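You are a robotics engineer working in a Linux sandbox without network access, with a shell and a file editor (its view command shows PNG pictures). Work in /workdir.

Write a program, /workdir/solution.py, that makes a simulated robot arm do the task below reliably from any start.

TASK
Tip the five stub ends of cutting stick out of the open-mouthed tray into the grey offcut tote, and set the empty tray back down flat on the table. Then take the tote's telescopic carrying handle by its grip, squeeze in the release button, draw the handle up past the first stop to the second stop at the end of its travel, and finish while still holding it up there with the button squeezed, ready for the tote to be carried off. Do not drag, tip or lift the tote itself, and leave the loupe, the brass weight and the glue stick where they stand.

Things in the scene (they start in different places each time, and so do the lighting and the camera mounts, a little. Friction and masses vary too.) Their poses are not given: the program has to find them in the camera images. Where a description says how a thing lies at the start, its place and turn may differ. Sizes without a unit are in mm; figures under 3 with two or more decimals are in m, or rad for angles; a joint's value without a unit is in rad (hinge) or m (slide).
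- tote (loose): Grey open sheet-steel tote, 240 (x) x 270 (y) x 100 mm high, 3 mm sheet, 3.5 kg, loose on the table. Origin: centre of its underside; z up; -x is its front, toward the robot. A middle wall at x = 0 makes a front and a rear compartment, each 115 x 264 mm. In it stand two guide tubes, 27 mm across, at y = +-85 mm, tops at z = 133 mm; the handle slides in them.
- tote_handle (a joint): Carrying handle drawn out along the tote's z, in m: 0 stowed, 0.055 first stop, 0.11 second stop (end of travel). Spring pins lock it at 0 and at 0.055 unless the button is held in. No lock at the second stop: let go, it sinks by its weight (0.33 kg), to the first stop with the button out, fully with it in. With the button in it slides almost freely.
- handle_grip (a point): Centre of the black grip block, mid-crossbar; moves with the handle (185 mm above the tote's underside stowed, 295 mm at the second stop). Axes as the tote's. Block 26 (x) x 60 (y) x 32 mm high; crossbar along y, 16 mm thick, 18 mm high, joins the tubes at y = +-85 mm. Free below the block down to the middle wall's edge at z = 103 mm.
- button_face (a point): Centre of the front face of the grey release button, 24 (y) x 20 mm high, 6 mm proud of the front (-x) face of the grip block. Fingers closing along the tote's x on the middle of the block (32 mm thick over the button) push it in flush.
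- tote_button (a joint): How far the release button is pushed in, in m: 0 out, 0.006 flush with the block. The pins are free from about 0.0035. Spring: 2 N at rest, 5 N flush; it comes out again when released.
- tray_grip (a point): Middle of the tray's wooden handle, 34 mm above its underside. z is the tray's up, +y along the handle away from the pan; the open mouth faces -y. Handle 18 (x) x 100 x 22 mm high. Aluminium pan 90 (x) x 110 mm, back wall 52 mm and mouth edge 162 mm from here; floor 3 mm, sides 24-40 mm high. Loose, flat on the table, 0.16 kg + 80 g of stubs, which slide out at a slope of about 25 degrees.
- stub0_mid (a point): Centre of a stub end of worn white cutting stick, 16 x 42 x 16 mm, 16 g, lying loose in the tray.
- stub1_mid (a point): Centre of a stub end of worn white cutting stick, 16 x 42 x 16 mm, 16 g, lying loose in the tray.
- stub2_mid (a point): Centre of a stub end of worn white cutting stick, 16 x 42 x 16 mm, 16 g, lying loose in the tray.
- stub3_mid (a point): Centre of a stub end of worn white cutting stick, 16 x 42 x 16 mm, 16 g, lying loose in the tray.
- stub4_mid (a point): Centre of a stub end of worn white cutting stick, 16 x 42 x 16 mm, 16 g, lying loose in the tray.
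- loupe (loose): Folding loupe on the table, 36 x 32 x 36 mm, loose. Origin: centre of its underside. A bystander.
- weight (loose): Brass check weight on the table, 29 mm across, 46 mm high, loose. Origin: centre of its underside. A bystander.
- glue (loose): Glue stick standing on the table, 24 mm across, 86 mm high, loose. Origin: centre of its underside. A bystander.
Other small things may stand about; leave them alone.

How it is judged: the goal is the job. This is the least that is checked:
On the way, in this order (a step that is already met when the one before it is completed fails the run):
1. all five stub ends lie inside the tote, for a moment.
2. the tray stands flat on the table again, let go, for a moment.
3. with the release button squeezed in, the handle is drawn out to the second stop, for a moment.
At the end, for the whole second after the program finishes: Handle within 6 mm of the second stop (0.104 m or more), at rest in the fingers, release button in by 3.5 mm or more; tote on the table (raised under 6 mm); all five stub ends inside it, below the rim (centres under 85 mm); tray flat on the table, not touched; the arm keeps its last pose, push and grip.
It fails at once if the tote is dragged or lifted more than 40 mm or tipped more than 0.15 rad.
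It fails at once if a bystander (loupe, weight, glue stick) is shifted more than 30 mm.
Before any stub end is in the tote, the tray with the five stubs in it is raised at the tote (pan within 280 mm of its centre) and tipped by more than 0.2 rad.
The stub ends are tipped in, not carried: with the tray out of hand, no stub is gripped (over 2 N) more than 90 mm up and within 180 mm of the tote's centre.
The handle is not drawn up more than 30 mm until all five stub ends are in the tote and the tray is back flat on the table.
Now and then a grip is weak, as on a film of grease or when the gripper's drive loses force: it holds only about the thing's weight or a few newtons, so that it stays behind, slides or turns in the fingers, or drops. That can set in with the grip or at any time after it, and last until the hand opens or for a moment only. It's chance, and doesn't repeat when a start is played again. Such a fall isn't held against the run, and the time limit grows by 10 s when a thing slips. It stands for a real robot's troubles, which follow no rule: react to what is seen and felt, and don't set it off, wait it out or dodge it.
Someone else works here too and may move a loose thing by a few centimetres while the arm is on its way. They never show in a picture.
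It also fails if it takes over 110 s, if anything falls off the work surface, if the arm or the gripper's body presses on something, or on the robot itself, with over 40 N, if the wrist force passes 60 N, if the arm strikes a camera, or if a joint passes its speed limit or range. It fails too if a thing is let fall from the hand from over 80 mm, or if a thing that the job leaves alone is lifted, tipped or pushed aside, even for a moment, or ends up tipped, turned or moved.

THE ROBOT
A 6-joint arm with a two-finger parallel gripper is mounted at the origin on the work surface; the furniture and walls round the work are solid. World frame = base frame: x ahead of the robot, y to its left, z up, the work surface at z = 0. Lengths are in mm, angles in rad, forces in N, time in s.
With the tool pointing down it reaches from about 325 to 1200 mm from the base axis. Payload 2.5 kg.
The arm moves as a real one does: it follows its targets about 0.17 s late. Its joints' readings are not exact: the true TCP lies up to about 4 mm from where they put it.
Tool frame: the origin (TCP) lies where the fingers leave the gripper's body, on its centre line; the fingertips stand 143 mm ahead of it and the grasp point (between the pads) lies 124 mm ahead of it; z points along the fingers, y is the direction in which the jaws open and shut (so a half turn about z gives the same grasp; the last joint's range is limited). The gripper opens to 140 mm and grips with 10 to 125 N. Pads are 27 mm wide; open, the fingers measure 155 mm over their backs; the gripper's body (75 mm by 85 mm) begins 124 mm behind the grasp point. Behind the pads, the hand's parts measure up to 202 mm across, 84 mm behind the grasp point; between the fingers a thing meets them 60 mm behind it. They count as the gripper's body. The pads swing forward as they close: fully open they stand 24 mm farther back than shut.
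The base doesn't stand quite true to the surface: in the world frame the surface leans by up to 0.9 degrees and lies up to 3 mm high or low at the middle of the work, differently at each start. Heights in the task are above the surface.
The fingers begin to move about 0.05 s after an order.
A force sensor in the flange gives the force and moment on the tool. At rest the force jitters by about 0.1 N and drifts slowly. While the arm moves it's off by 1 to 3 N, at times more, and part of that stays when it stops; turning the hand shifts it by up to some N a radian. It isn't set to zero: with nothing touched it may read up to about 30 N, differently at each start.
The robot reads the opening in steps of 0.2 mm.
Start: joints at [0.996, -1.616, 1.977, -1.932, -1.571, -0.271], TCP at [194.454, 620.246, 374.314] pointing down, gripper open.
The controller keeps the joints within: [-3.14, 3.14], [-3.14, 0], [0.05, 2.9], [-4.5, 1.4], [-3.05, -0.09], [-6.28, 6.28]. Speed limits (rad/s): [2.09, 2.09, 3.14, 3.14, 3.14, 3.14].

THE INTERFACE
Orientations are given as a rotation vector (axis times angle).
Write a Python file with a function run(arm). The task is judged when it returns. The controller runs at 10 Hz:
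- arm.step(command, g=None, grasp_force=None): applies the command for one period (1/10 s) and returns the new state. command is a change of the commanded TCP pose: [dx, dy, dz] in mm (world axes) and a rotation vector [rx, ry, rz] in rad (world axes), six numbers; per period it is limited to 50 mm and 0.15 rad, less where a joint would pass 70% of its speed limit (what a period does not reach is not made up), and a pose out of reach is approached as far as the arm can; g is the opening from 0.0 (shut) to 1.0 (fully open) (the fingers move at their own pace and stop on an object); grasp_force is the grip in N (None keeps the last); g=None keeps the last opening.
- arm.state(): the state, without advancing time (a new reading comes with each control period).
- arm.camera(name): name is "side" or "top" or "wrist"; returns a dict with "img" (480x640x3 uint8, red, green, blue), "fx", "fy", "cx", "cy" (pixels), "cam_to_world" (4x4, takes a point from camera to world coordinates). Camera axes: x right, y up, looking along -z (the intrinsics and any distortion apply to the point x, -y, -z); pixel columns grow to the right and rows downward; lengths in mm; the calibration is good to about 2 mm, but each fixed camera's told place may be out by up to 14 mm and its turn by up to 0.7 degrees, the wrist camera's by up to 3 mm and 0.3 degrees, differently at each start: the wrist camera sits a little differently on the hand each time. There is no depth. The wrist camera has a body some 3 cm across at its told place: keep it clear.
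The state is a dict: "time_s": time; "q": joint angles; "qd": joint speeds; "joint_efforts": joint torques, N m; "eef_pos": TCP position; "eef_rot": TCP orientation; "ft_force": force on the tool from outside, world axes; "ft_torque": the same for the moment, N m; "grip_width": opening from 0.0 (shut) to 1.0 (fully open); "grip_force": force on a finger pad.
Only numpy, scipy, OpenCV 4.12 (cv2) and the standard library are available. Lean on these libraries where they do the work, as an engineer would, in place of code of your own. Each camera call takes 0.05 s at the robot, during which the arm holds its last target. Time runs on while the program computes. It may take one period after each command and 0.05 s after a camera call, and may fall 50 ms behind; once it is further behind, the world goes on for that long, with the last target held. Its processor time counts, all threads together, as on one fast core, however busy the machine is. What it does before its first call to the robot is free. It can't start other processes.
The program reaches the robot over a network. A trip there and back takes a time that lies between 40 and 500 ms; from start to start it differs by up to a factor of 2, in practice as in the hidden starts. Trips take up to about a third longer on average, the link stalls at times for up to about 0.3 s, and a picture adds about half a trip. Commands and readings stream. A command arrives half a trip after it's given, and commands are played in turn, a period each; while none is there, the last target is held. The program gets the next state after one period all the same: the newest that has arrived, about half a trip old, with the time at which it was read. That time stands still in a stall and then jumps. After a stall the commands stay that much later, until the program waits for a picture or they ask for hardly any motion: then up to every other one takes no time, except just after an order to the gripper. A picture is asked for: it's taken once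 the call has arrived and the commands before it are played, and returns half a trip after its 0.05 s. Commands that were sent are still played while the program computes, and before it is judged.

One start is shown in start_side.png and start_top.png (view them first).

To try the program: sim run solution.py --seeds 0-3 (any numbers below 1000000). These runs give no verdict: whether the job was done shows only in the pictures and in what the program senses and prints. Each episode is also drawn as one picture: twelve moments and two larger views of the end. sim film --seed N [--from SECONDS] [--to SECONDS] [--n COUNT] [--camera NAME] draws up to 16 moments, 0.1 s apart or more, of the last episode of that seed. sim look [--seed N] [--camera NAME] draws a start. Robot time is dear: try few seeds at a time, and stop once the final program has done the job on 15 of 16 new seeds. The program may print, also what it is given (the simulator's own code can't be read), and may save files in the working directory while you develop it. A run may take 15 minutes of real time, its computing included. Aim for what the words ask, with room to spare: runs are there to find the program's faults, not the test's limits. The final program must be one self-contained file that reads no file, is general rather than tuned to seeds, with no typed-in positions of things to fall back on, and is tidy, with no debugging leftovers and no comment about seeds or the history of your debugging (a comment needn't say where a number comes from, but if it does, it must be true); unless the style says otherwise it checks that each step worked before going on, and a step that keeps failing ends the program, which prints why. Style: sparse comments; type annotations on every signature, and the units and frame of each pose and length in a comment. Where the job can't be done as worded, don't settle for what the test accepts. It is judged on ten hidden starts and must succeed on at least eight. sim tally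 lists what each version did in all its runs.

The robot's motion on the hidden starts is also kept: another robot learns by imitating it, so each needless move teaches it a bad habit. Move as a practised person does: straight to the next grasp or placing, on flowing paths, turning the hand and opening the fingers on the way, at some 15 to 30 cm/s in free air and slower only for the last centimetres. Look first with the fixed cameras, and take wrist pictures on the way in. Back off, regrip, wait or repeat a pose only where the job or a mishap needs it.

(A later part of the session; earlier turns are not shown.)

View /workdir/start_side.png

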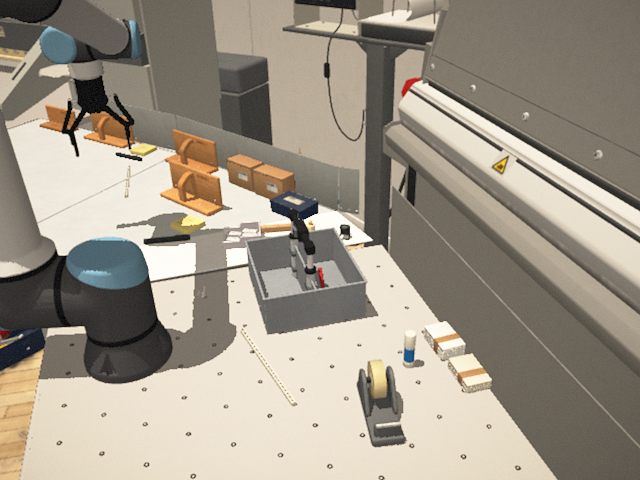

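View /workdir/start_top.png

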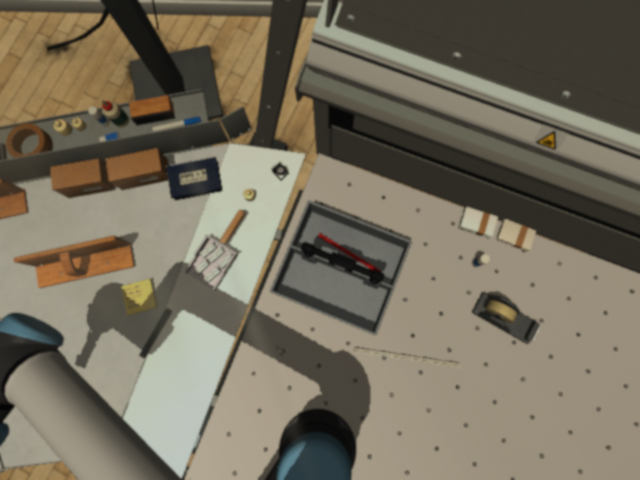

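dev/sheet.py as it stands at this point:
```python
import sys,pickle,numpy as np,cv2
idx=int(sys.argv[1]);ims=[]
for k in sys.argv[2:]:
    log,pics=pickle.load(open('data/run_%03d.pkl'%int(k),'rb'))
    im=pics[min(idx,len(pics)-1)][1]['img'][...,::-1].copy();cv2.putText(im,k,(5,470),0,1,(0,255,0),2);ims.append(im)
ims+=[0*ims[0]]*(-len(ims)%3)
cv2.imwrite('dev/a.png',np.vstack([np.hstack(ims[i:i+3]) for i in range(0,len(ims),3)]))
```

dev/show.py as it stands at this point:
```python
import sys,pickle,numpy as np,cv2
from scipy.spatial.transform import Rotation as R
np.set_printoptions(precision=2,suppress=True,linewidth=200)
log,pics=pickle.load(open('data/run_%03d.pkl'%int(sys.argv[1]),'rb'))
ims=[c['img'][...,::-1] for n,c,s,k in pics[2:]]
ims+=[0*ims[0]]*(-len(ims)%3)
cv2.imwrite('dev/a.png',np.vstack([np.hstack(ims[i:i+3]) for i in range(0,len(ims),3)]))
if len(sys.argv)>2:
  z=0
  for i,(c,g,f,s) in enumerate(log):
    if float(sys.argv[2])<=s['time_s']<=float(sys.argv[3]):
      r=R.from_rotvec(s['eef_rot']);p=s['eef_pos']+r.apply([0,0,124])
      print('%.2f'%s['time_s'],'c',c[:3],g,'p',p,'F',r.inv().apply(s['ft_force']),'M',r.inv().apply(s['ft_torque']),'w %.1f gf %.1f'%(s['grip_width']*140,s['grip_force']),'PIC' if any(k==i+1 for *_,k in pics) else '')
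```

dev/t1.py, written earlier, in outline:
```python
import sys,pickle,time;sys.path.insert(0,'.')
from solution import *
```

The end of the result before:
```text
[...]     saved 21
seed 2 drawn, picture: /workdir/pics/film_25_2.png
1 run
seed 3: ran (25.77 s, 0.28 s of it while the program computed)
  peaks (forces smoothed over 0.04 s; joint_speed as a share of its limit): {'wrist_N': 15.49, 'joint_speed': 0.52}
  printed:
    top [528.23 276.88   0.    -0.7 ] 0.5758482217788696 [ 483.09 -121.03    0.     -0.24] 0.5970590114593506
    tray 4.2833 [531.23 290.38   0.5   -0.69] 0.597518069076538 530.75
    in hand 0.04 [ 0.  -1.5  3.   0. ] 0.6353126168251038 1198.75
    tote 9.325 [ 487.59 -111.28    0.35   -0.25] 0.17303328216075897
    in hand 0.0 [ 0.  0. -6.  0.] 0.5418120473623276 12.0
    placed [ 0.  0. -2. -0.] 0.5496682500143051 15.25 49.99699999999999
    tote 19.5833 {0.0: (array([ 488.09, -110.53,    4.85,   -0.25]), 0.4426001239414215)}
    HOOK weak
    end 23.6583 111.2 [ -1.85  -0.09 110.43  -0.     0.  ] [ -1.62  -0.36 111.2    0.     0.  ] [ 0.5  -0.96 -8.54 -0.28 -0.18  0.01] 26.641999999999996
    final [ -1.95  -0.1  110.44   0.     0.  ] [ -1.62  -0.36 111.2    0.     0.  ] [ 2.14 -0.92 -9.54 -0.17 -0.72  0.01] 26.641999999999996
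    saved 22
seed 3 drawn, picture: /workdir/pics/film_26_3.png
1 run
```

```bash
cd /workdir; sim film --seed 1 --from 7.5 --to 13.9 --n 12 --camera side; python3 dev/sheet.py 3 20 ; cp dev/a.png dev/b.png; python3 - <<'E'
import pickle,cv2,numpy as np
o=[]
for k,i in((20,3),(20,4),(21,4)):
    o.append(pickle.load(open('data/run_%03d.pkl'%k,'rb'))[1][i][1]['img'][...,::-1])
cv2.imwrite('dev/a.png',np.hstack(o))
E
python3 dev/show.py 20 7.5 14 > /tmp/x; cut -c1-150 /tmp/x;  python3 - <<'E'
import pickle,cv2,numpy as np
o=[]
for k,i in((20,3),(20,4),(21,4)):
    o.append(pickle.load(open('/workdir/data/run_%03d.pkl'%k,'rb'))[1][i][1]['img'][...,::-1])
cv2.imwrite('/workdir/dev/a.png',np.hstack(o))
E
```

View /workdir/dev/a.png

View /workdir/pics/film_24_1.png

```text
picture: /workdir/pics/part_0_1.png
7.56 c [-0.32 -0.36 25.75] None p [504.87 268.7   80.9 ] F [ 7.92 -4.15 11.54] M [ 0.07 -0.28 -0.11] w 15.4 gf 68.8 
7.67 c [-6.04 -6.45 21.53] None p [504.95 268.71  96.21] F [ 8.84 -5.01 11.46] M [ 0.06 -0.27 -0.11] w 15.4 gf 68.8 
7.78 c [-9.51 -9.39 12.41] None p [505.2  268.76 117.93] F [ 7.92 -4.39  9.96] M [ 0.05 -0.26 -0.1 ] w 15.4 gf 68.8 
7.87 c [-10.65  -9.6    7.64] None p [505.48 268.82 139.71] F [ 7.66 -3.36 10.96] M [ 0.07 -0.27 -0.1 ] w 15.4 gf 68.8 
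7.97 c [-11.52  -9.55   5.12] None p [505.48 268.64 164.83] F [ 5.63 -4.53  9.81] M [ 0.05 -0.39 -0.09] w 15.4 gf 68.9 
8.07 c [-12.34  -9.54   3.51] 0.12785714285714284 p [502.51 265.07 190.91] F [ 6.44 -1.97  8.66] M [ 0.06 -0.45 -0.07] w 15.4 gf 68.9 
8.16 c [-13.14  -9.63   2.37] None p [496.84 258.56 207.23] F [ 6.46 -4.7   9.91] M [ 0.08 -0.4  -0.09] w 15.4 gf 68.9 
8.26 c [-13.92  -9.83   1.49] None p [487.17 247.74 221.11] F [ 8.46 -2.14 10.02] M [ 0.08 -0.43 -0.06] w 15.4 gf 68.9 
8.38 c [-14.66 -10.16   0.78] None p [473.26 232.21 232.03] F [ 8.4  -0.4   8.64] M [ 0.   -0.39 -0.02] w 17.6 gf 8.9 
8.47 c [-15.35 -10.6    0.2 ] None p [462.72 220.28 237.38] F [ 8.06 -0.47 11.35] M [ 0.12 -0.19 -0.03] w 18.0 gf 2.0 
8.58 c [-14.39 -10.04  -0.26] 0.0 p [450.02 206.01 241.73] F [ 6.98  1.48 12.1 ] M [ 0.16 -0.39 -0.01] w 18.0 gf 2.2 
8.68 c [-10.89  -7.73  -0.42] None p [439.33 193.96 244.46] F [ 7.    3.35 12.4 ] M [ 0.13 -0.83  0.04] w 18.0 gf 3.7 
8.78 c [-7.08 -5.11 -0.37] None p [427.64 180.7  246.69] F [ 6.85  4.   11.22] M [ 0.02 -0.86  0.05] w 18.0 gf 3.2 
8.86 c [-3.33 -2.43 -0.2 ] None p [417.87 169.6  248.  ] F [ 8.08  6.11 11.31] M [-0.01 -0.56  0.06] w 17.5 gf 27.2 PIC
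9.54 c [ 0.84 -1.27  1.13] None p [379.61 126.37 249.84] F [ 4.06  9.75 12.16] M [-0.03 -0.92  0.14] w 16.6 gf 69.3 
9.62 c [ 2.97 -2.21  2.68] None p [379.53 126.26 249.81] F [ 4.41  9.93 11.75] M [-0.   -0.92  0.14] w 16.6 gf 69.3 
9.72 c [ 7.   -0.23  3.54] None p [379.5  126.21 249.83] F [ 4.51  9.76 12.11] M [ 0.02 -0.93  0.13] w 16.6 gf 69.3 
9.82 c [11.92  5.22  3.11] None p [379.42 126.22 249.84] F [ 4.    9.83 11.86] M [-0.02 -0.95  0.13] w 16.6 gf 69.3 
9.89 c [14.11 10.22  1.8 ] None p [379.48 126.27 250.1 ] F [ 4.3   9.9  11.99] M [-0.   -0.95  0.16] w 16.6 gf 69.3 
10.01 c [13.66 12.29  0.77] None p [379.78 126.85 250.85] F [ 4.16 10.48 12.23] M [-0.1  -0.88  0.13] w 16.6 gf 69.3 
10.12 c [13.2  13.39  0.19] None p [381.74 129.57 252.41] F [ 5.94 11.02 11.48] M [-0.21 -0.7   0.12] w 16.6 gf 69.3 
10.19 c [12.86 14.09 -0.18] None p [385.09 133.94 253.85] F [ 5.83  9.41 10.25] M [-0.08 -0.57  0.11] w 16.6 gf 69.3 
10.33 c [12.62 14.52 -0.47] None p [395.94 147.79 256.35] F [ 9.14  8.36 11.3 ] M [-0.09 -0.36  0.1 ] w 16.6 gf 69.3 
10.43 c [12.35 14.53 -1.  ] None p [406.38 161.15 257.46] F [8.84 7.42 8.98] M [-0.03 -0.26  0.08] w 16.6 gf 69.3 
10.53 c [12.08 14.53 -1.77] None p [417.81 175.86 257.95] F [ 9.89  6.16 11.3 ] M [ 0.01 -0.19  0.05] w 16.6 gf 69.3 
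10.62 c [11.78 14.53 -3.02] None p [427.59 188.61 257.99] F [ 9.72  3.61 10.97] M [ 0.03 -0.17  0.03] w 16.6 gf 69.4 
10.72 c [ 9.83 12.43 -4.51] None p [439.45 204.07 257.73] F [10.2   3.93  9.25] M [ 0.06 -0.18  0.01] w 16.6 gf 69.4 
10.82 c [ 6.73  8.69 -6.01] None p [451.89 220.4  257.03] F [7.99 3.54 9.08] M [ 0.03 -0.08 -0.01] w 16.6 gf 69.4 
10.93 c [ 3.15  4.12 -7.15] None p [463.72 235.86 255.82] F [ 9.38 -0.08  9.22] M [ 0.04 -0.07 -0.03] w 16.6 gf 69.3 
11.04 c [ 0.33  0.43 -3.57] None p [477.62 254.03 253.27] F [10.36 -0.26  8.1 ] M [ 0.06 -0.12 -0.06] w 16.6 gf 69.3 PIC
11.62 c [0. 0. 0.] 0.0 p [507.06 293.33 230.22] F [ 7.58 -3.78  9.64] M [ 0.07  0.02 -0.1 ] w 16.6 gf 69.3 
11.72 c [-1.42 -1.78 -1.02] None p [507.24 293.53 229.92] F [ 7.68 -4.25  9.2 ] M [ 0.07  0.02 -0.11] w 16.6 gf 69.3 
11.83 c [-2.78 -3.48 -2.01] None p [507.29 293.58 229.85] F [ 7.54 -4.19  9.41] M [ 0.07  0.03 -0.12] w 16.6 gf 69.3 
11.93 c [-4.22 -5.29 -3.09] None p [507.3  293.59 229.83] F [ 7.61 -4.24  9.3 ] M [ 0.08  0.03 -0.12] w 16.6 gf 69.3 
12.00 c [-5.62 -7.05 -4.21] None p [507.28 293.43 229.77] F [ 7.56 -4.98  9.61] M [ 0.09 -0.01 -0.09] w 16.6 gf 69.3 
12.07 c [-5.99 -7.52 -4.6 ] None p [506.84 292.94 229.48] F [ 7.34 -4.68  9.32] M [ 0.07 -0.03 -0.11] w 16.6 gf 69.3 
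12.17 c [-5.96 -7.47 -4.72] None p [505.3  290.99 228.37] F [ 6.7  -4.    9.58] M [ 0.06 -0.04 -0.1 ] w 16.6 gf 69.3 
12.31 c [-5.91 -7.41 -4.87] None p [500.87 285.4  225.13] F [ 6.41 -4.35  8.95] M [ 0.07 -0.05 -0.1 ] w 16.6 gf 69.3 
12.42 c [-5.85 -7.34 -5.05] None p [495.84 279.11 221.38] F [ 7.59 -4.18  7.99] M [ 0.05 -0.02 -0.08] w 16.6 gf 69.3 
12.53 c [-5.77 -7.24 -5.28] None p [490.05 271.8  216.98] F [ 7.28 -3.78  8.29] M [ 0.08  0.03 -0.09] w 16.6 gf 69.3 
12.63 c [-5.65 -7.09 -5.6 ] None p [483.78 263.94 212.06] F [ 7.13 -3.83  8.07] M [ 0.06  0.03 -0.1 ] w 16.6 gf 69.3 
12.73 c [-5.46 -6.84 -6.08] None p [477.91 256.57 207.29] F [ 7.91 -4.26  8.07] M [ 0.06  0.05 -0.09] w 16.6 gf 69.3 
12.81 c [-5.07 -6.35 -6.88] None p [473.51 251.06 203.57] F [ 6.9  -3.84  9.33] M [ 0.07  0.02 -0.1 ] w 16.6 gf 69.3 
12.89 c [-3.83 -4.8  -8.6 ] None p [468.66 244.98 199.31] F [ 6.75 -4.82  9.23] M [ 0.07  0.03 -0.11] w 16.6 gf 69.3 
13.02 c [ 2.06  2.59 -9.22] None p [461.52 236.03 192.54] F [ 8.21 -4.33  8.76] M [ 0.07  0.04 -0.1 ] w 16.6 gf 69.3 
13.10 c [ 5.97  7.48 -4.65] None p [456.9  230.23 187.69] F [ 6.96 -3.35  8.94] M [ 0.06  0.05 -0.09] w 16.6 gf 69.3 
13.22 c [ 5.9   7.39 -4.91] None p [450.85 222.63 180.1 ] F [ 7.09 -5.35  7.85] M [ 0.06  0.06 -0.1 ] w 16.6 gf 69.4 
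13.32 c [ 5.68  7.12 -5.54] None p [446.69 217.49 171.63] F [ 7.35 -4.15  9.44] M [ 0.06  0.21 -0.11] w 16.6 gf 69.4 
13.42 c [ 5.43  6.8  -6.15] None p [446.36 217.23 164.02] F [ 9.13 -4.1   9.82] M [ 0.05  0.25 -0.1 ] w 16.6 gf 69.4 
13.53 c [ 5.15  6.46 -6.73] None p [450.36 222.18 156.58] F [ 7.91 -3.86  9.47] M [ 0.06  0.1  -0.1 ] w 16.6 gf 69.3 
13.62 c [ 4.86  6.1  -7.27] None p [454.73 227.55 152.05] F [ 9.35 -4.6   4.17] M [-0.11  0.45 -0.11] w 16.6 gf 69.8 
13.70 c [ 4.56  5.72 -7.75] None p [459.06 232.11 149.26] F [13.09 -3.96 -8.8 ] M [-0.21  1.01 -0.15] w 16.6 gf 70.7
```

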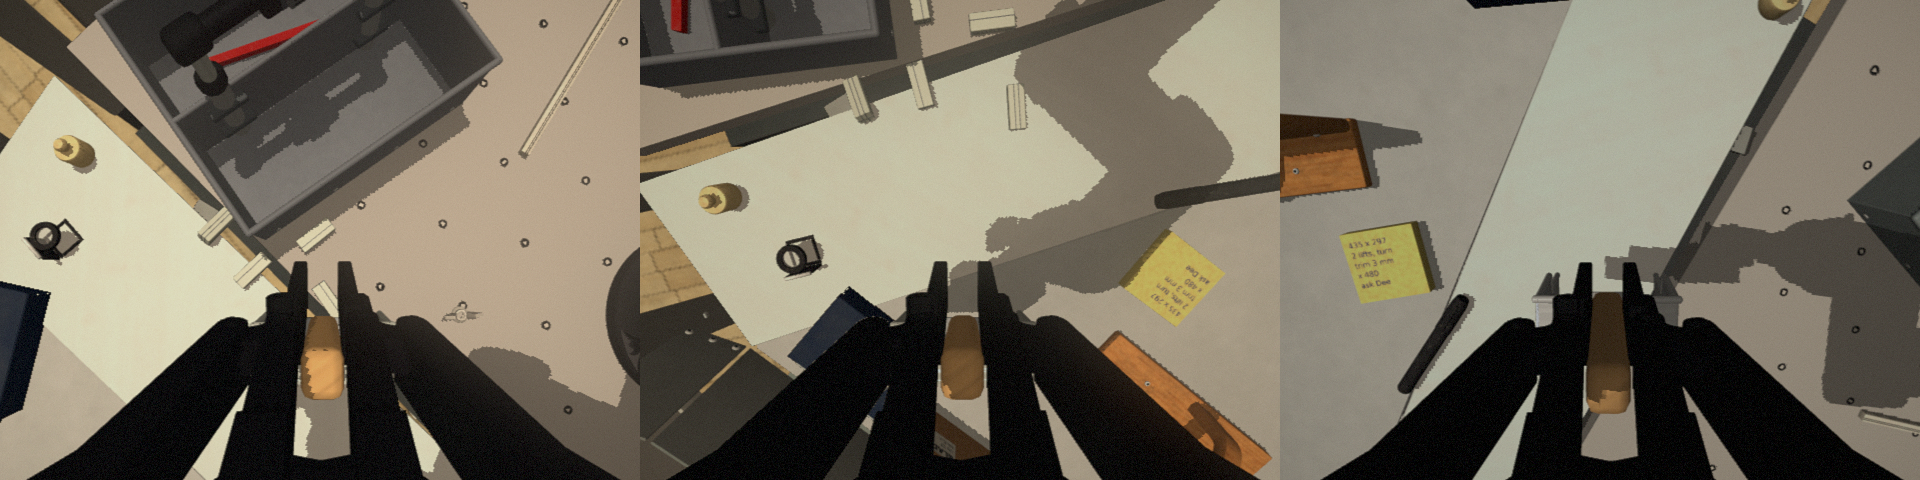

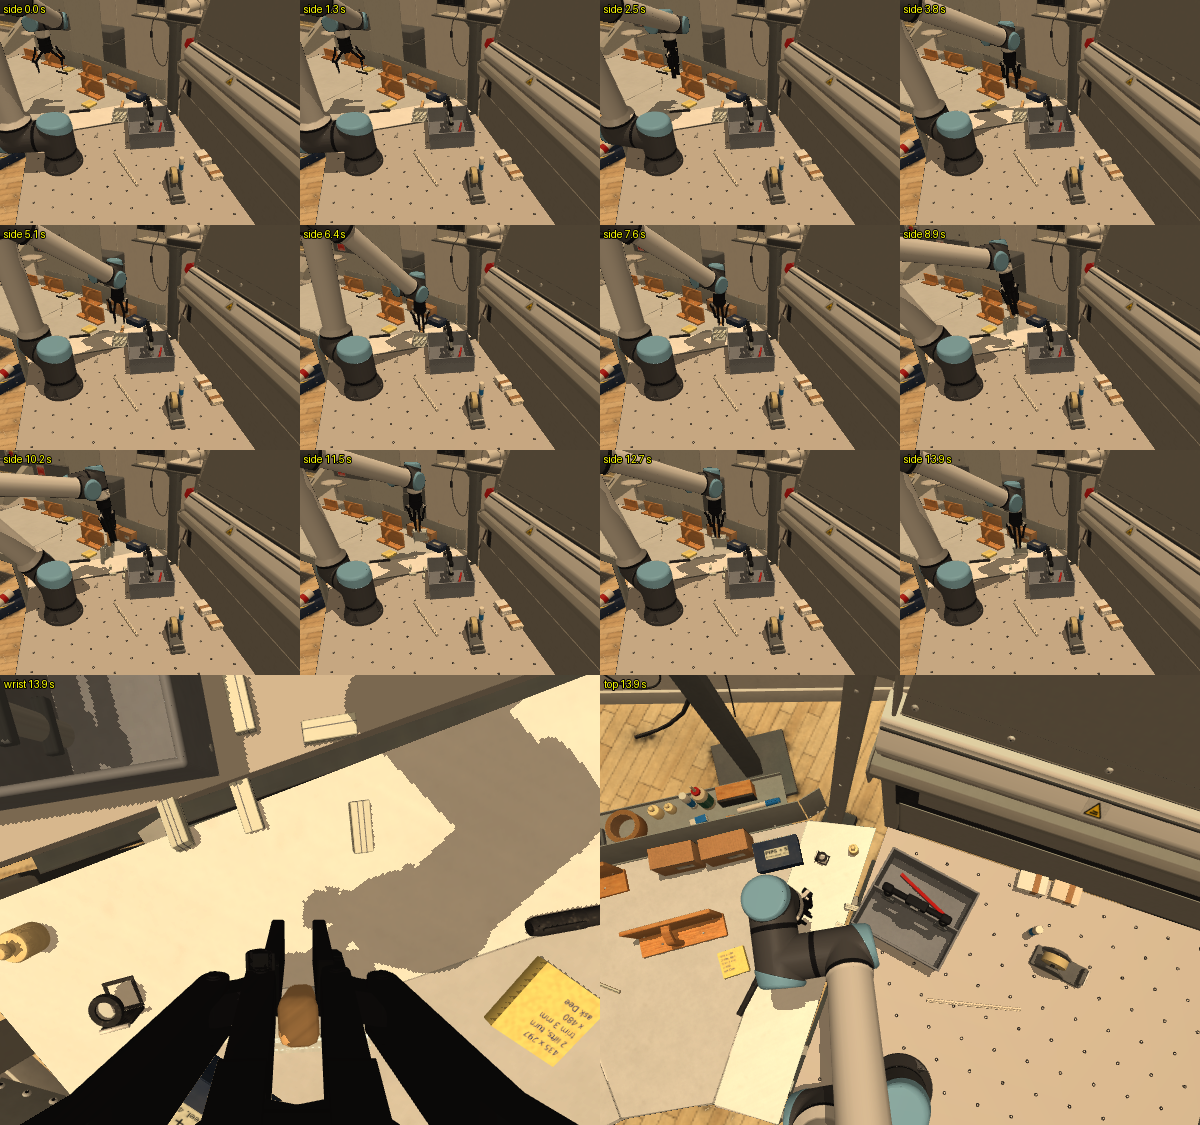

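```bash
cd /workdir; cat > dev/t5.py <<'E'
import sys;sys.path[:0]=['.','dev']
from t1 import *
import glob
STUB = Outline([(8, -19, 8, 19, 16, LIGHT, 0, 1), (0, -21, 7, -21, 16, LIGHT, 0, 2), (7, 21, 0, 21, 16, LIGHT, 0, 2),
                (2, -18, 2, 18, 16, LIGHT, 0, 0.4), (8, 27, 8, 39, 16, LIGHT, 0, -0.7), (8, -39, 8, -27, 16, LIGHT, 0, -0.7)], 6)
def stubs(view,centre,z):
    span=np.arange(-240,241,3.)
    spots=lattice(span,span)+centre
    u,v=view.project(*spots.T,16.);spots=spots[(u>5)&(u<635)&(v>5)&(v<475)]
    u,v=view.project(*spots.T,16.)
    busy=cv2.blur(np.linalg.norm(view.slopes(LIGHT,1.),axis=2),(15,15))
    light=view.channels[LIGHT]
    pale=cv2.blur(light,(7,7))-cv2.blur(light,(61,61))
    i=v.astype(int),u.astype(int)
    spots=spots[(busy[i]>.2)&(pale[i]>-.12)&(light[i]>3.8)]
    best=np.zeros(len(spots));by=best.copy()
    for yaw in np.arange(0,np.pi,.2):
        s=STUB.score(view,np.c_[spots,np.tile([z,yaw],(len(spots),1))],1.);by[s>best]=yaw;best=np.maximum(best,s)
    out=[];tried=[]
    for k in np.argsort(-best)[:200]:
        if any(np.hypot(*(spots[k]-t))<8 for t in tried):continue
        tried.append(spots[k]);out.append(STUB.polish(view,np.r_[spots[k],z,by[k]],(1.,1.),False))
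        if len(tried)>25:break
    res=[]
    for p,s in sorted(out,key=lambda f:-f[1]):
        if all(np.hypot(*(p-q)[:2])>14 for q,_ in res):res.append((p,s))
    return res,len(spots)
o=[]
for k,i in [(20,4),(20,3),(21,4),(6,2),(5,2),(1,6),(8,4),(9,4),(12,4),(14,2),(15,6),(17,4)]:
    c=pickle.load(open('data/run_%03d.pkl'%k,'rb'))[1][i][1];v=View(c);t=time.process_time()
    cen=(v.pos-v.rot[:,2]*v.pos[2]/v.rot[2,2])[:2]
    r,n=stubs(v,cen,2.);print(k,i,n,np.array([s for p,s in r[:9]]),time.process_time()-t)
    im=c['img'][...,::-1].copy()
    for p,s in r[:7]:
        draw(v,STUB,p,im);u,w=v.project(p[:1],p[1:2],16.);cv2.putText(im,'%.2f'%s,(int(u[0])+10,int(w[0])),0,.5,(0,0,255),2)
    o.append(im)
cv2.imwrite('dev/a.png',np.vstack([np.hstack(o[i:i+3]) for i in range(0,12,3)]))
E
python3 dev/t5.py
```

View /workdir/dev/a.png

```text
20 4 5222 [0.68 0.68 0.52 0.5  0.49 0.49 0.49 0.47 0.47] 0.21627911700000002
20 3 6189 [0.69 0.62 0.62 0.58 0.58 0.53 0.49 0.46 0.46] 0.22107475600000015
21 4 4313 [0.55 0.52 0.5  0.48 0.47 0.46 0.45 0.45 0.45] 0.11337067299999992
6 2 3856 [0.49 0.49 0.48 0.46 0.45 0.45 0.43 0.43 0.41] 0.11013364200000009
5 2 5201 [0.73 0.63 0.58 0.56 0.54 0.51 0.5  0.48 0.48] 0.19954928699999996
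1 6 6391 [0.73 0.69 0.62 0.61 0.56 0.54 0.52 0.5  0.46] 0.2249616569999997
8 4 5408 [0.68 0.54 0.5  0.5  0.48 0.46 0.45 0.45 0.42] 0.18830012299999987
9 4 5303 [0.5  0.48 0.47 0.45 0.42 0.42 0.42 0.41 0.39] 0.18228023000000038
12 4 5997 [0.86 0.62 0.52 0.46 0.44 0.44 0.43 0.42 0.42] 0.25322314899999965
14 2 5399 [0.64 0.62 0.55 0.51 0.5  0.47 0.47 0.46 0.46] 0.21609065299999974
15 6 7285 [0.8  0.79 0.74 0.71 0.54 0.53 0.5  0.47 0.46] 0.22862080799999962
17 4 6615 [0.54 0.54 0.52 0.49 0.49 0.48 0.48 0.44 0.43] 0.21359796200000014
```

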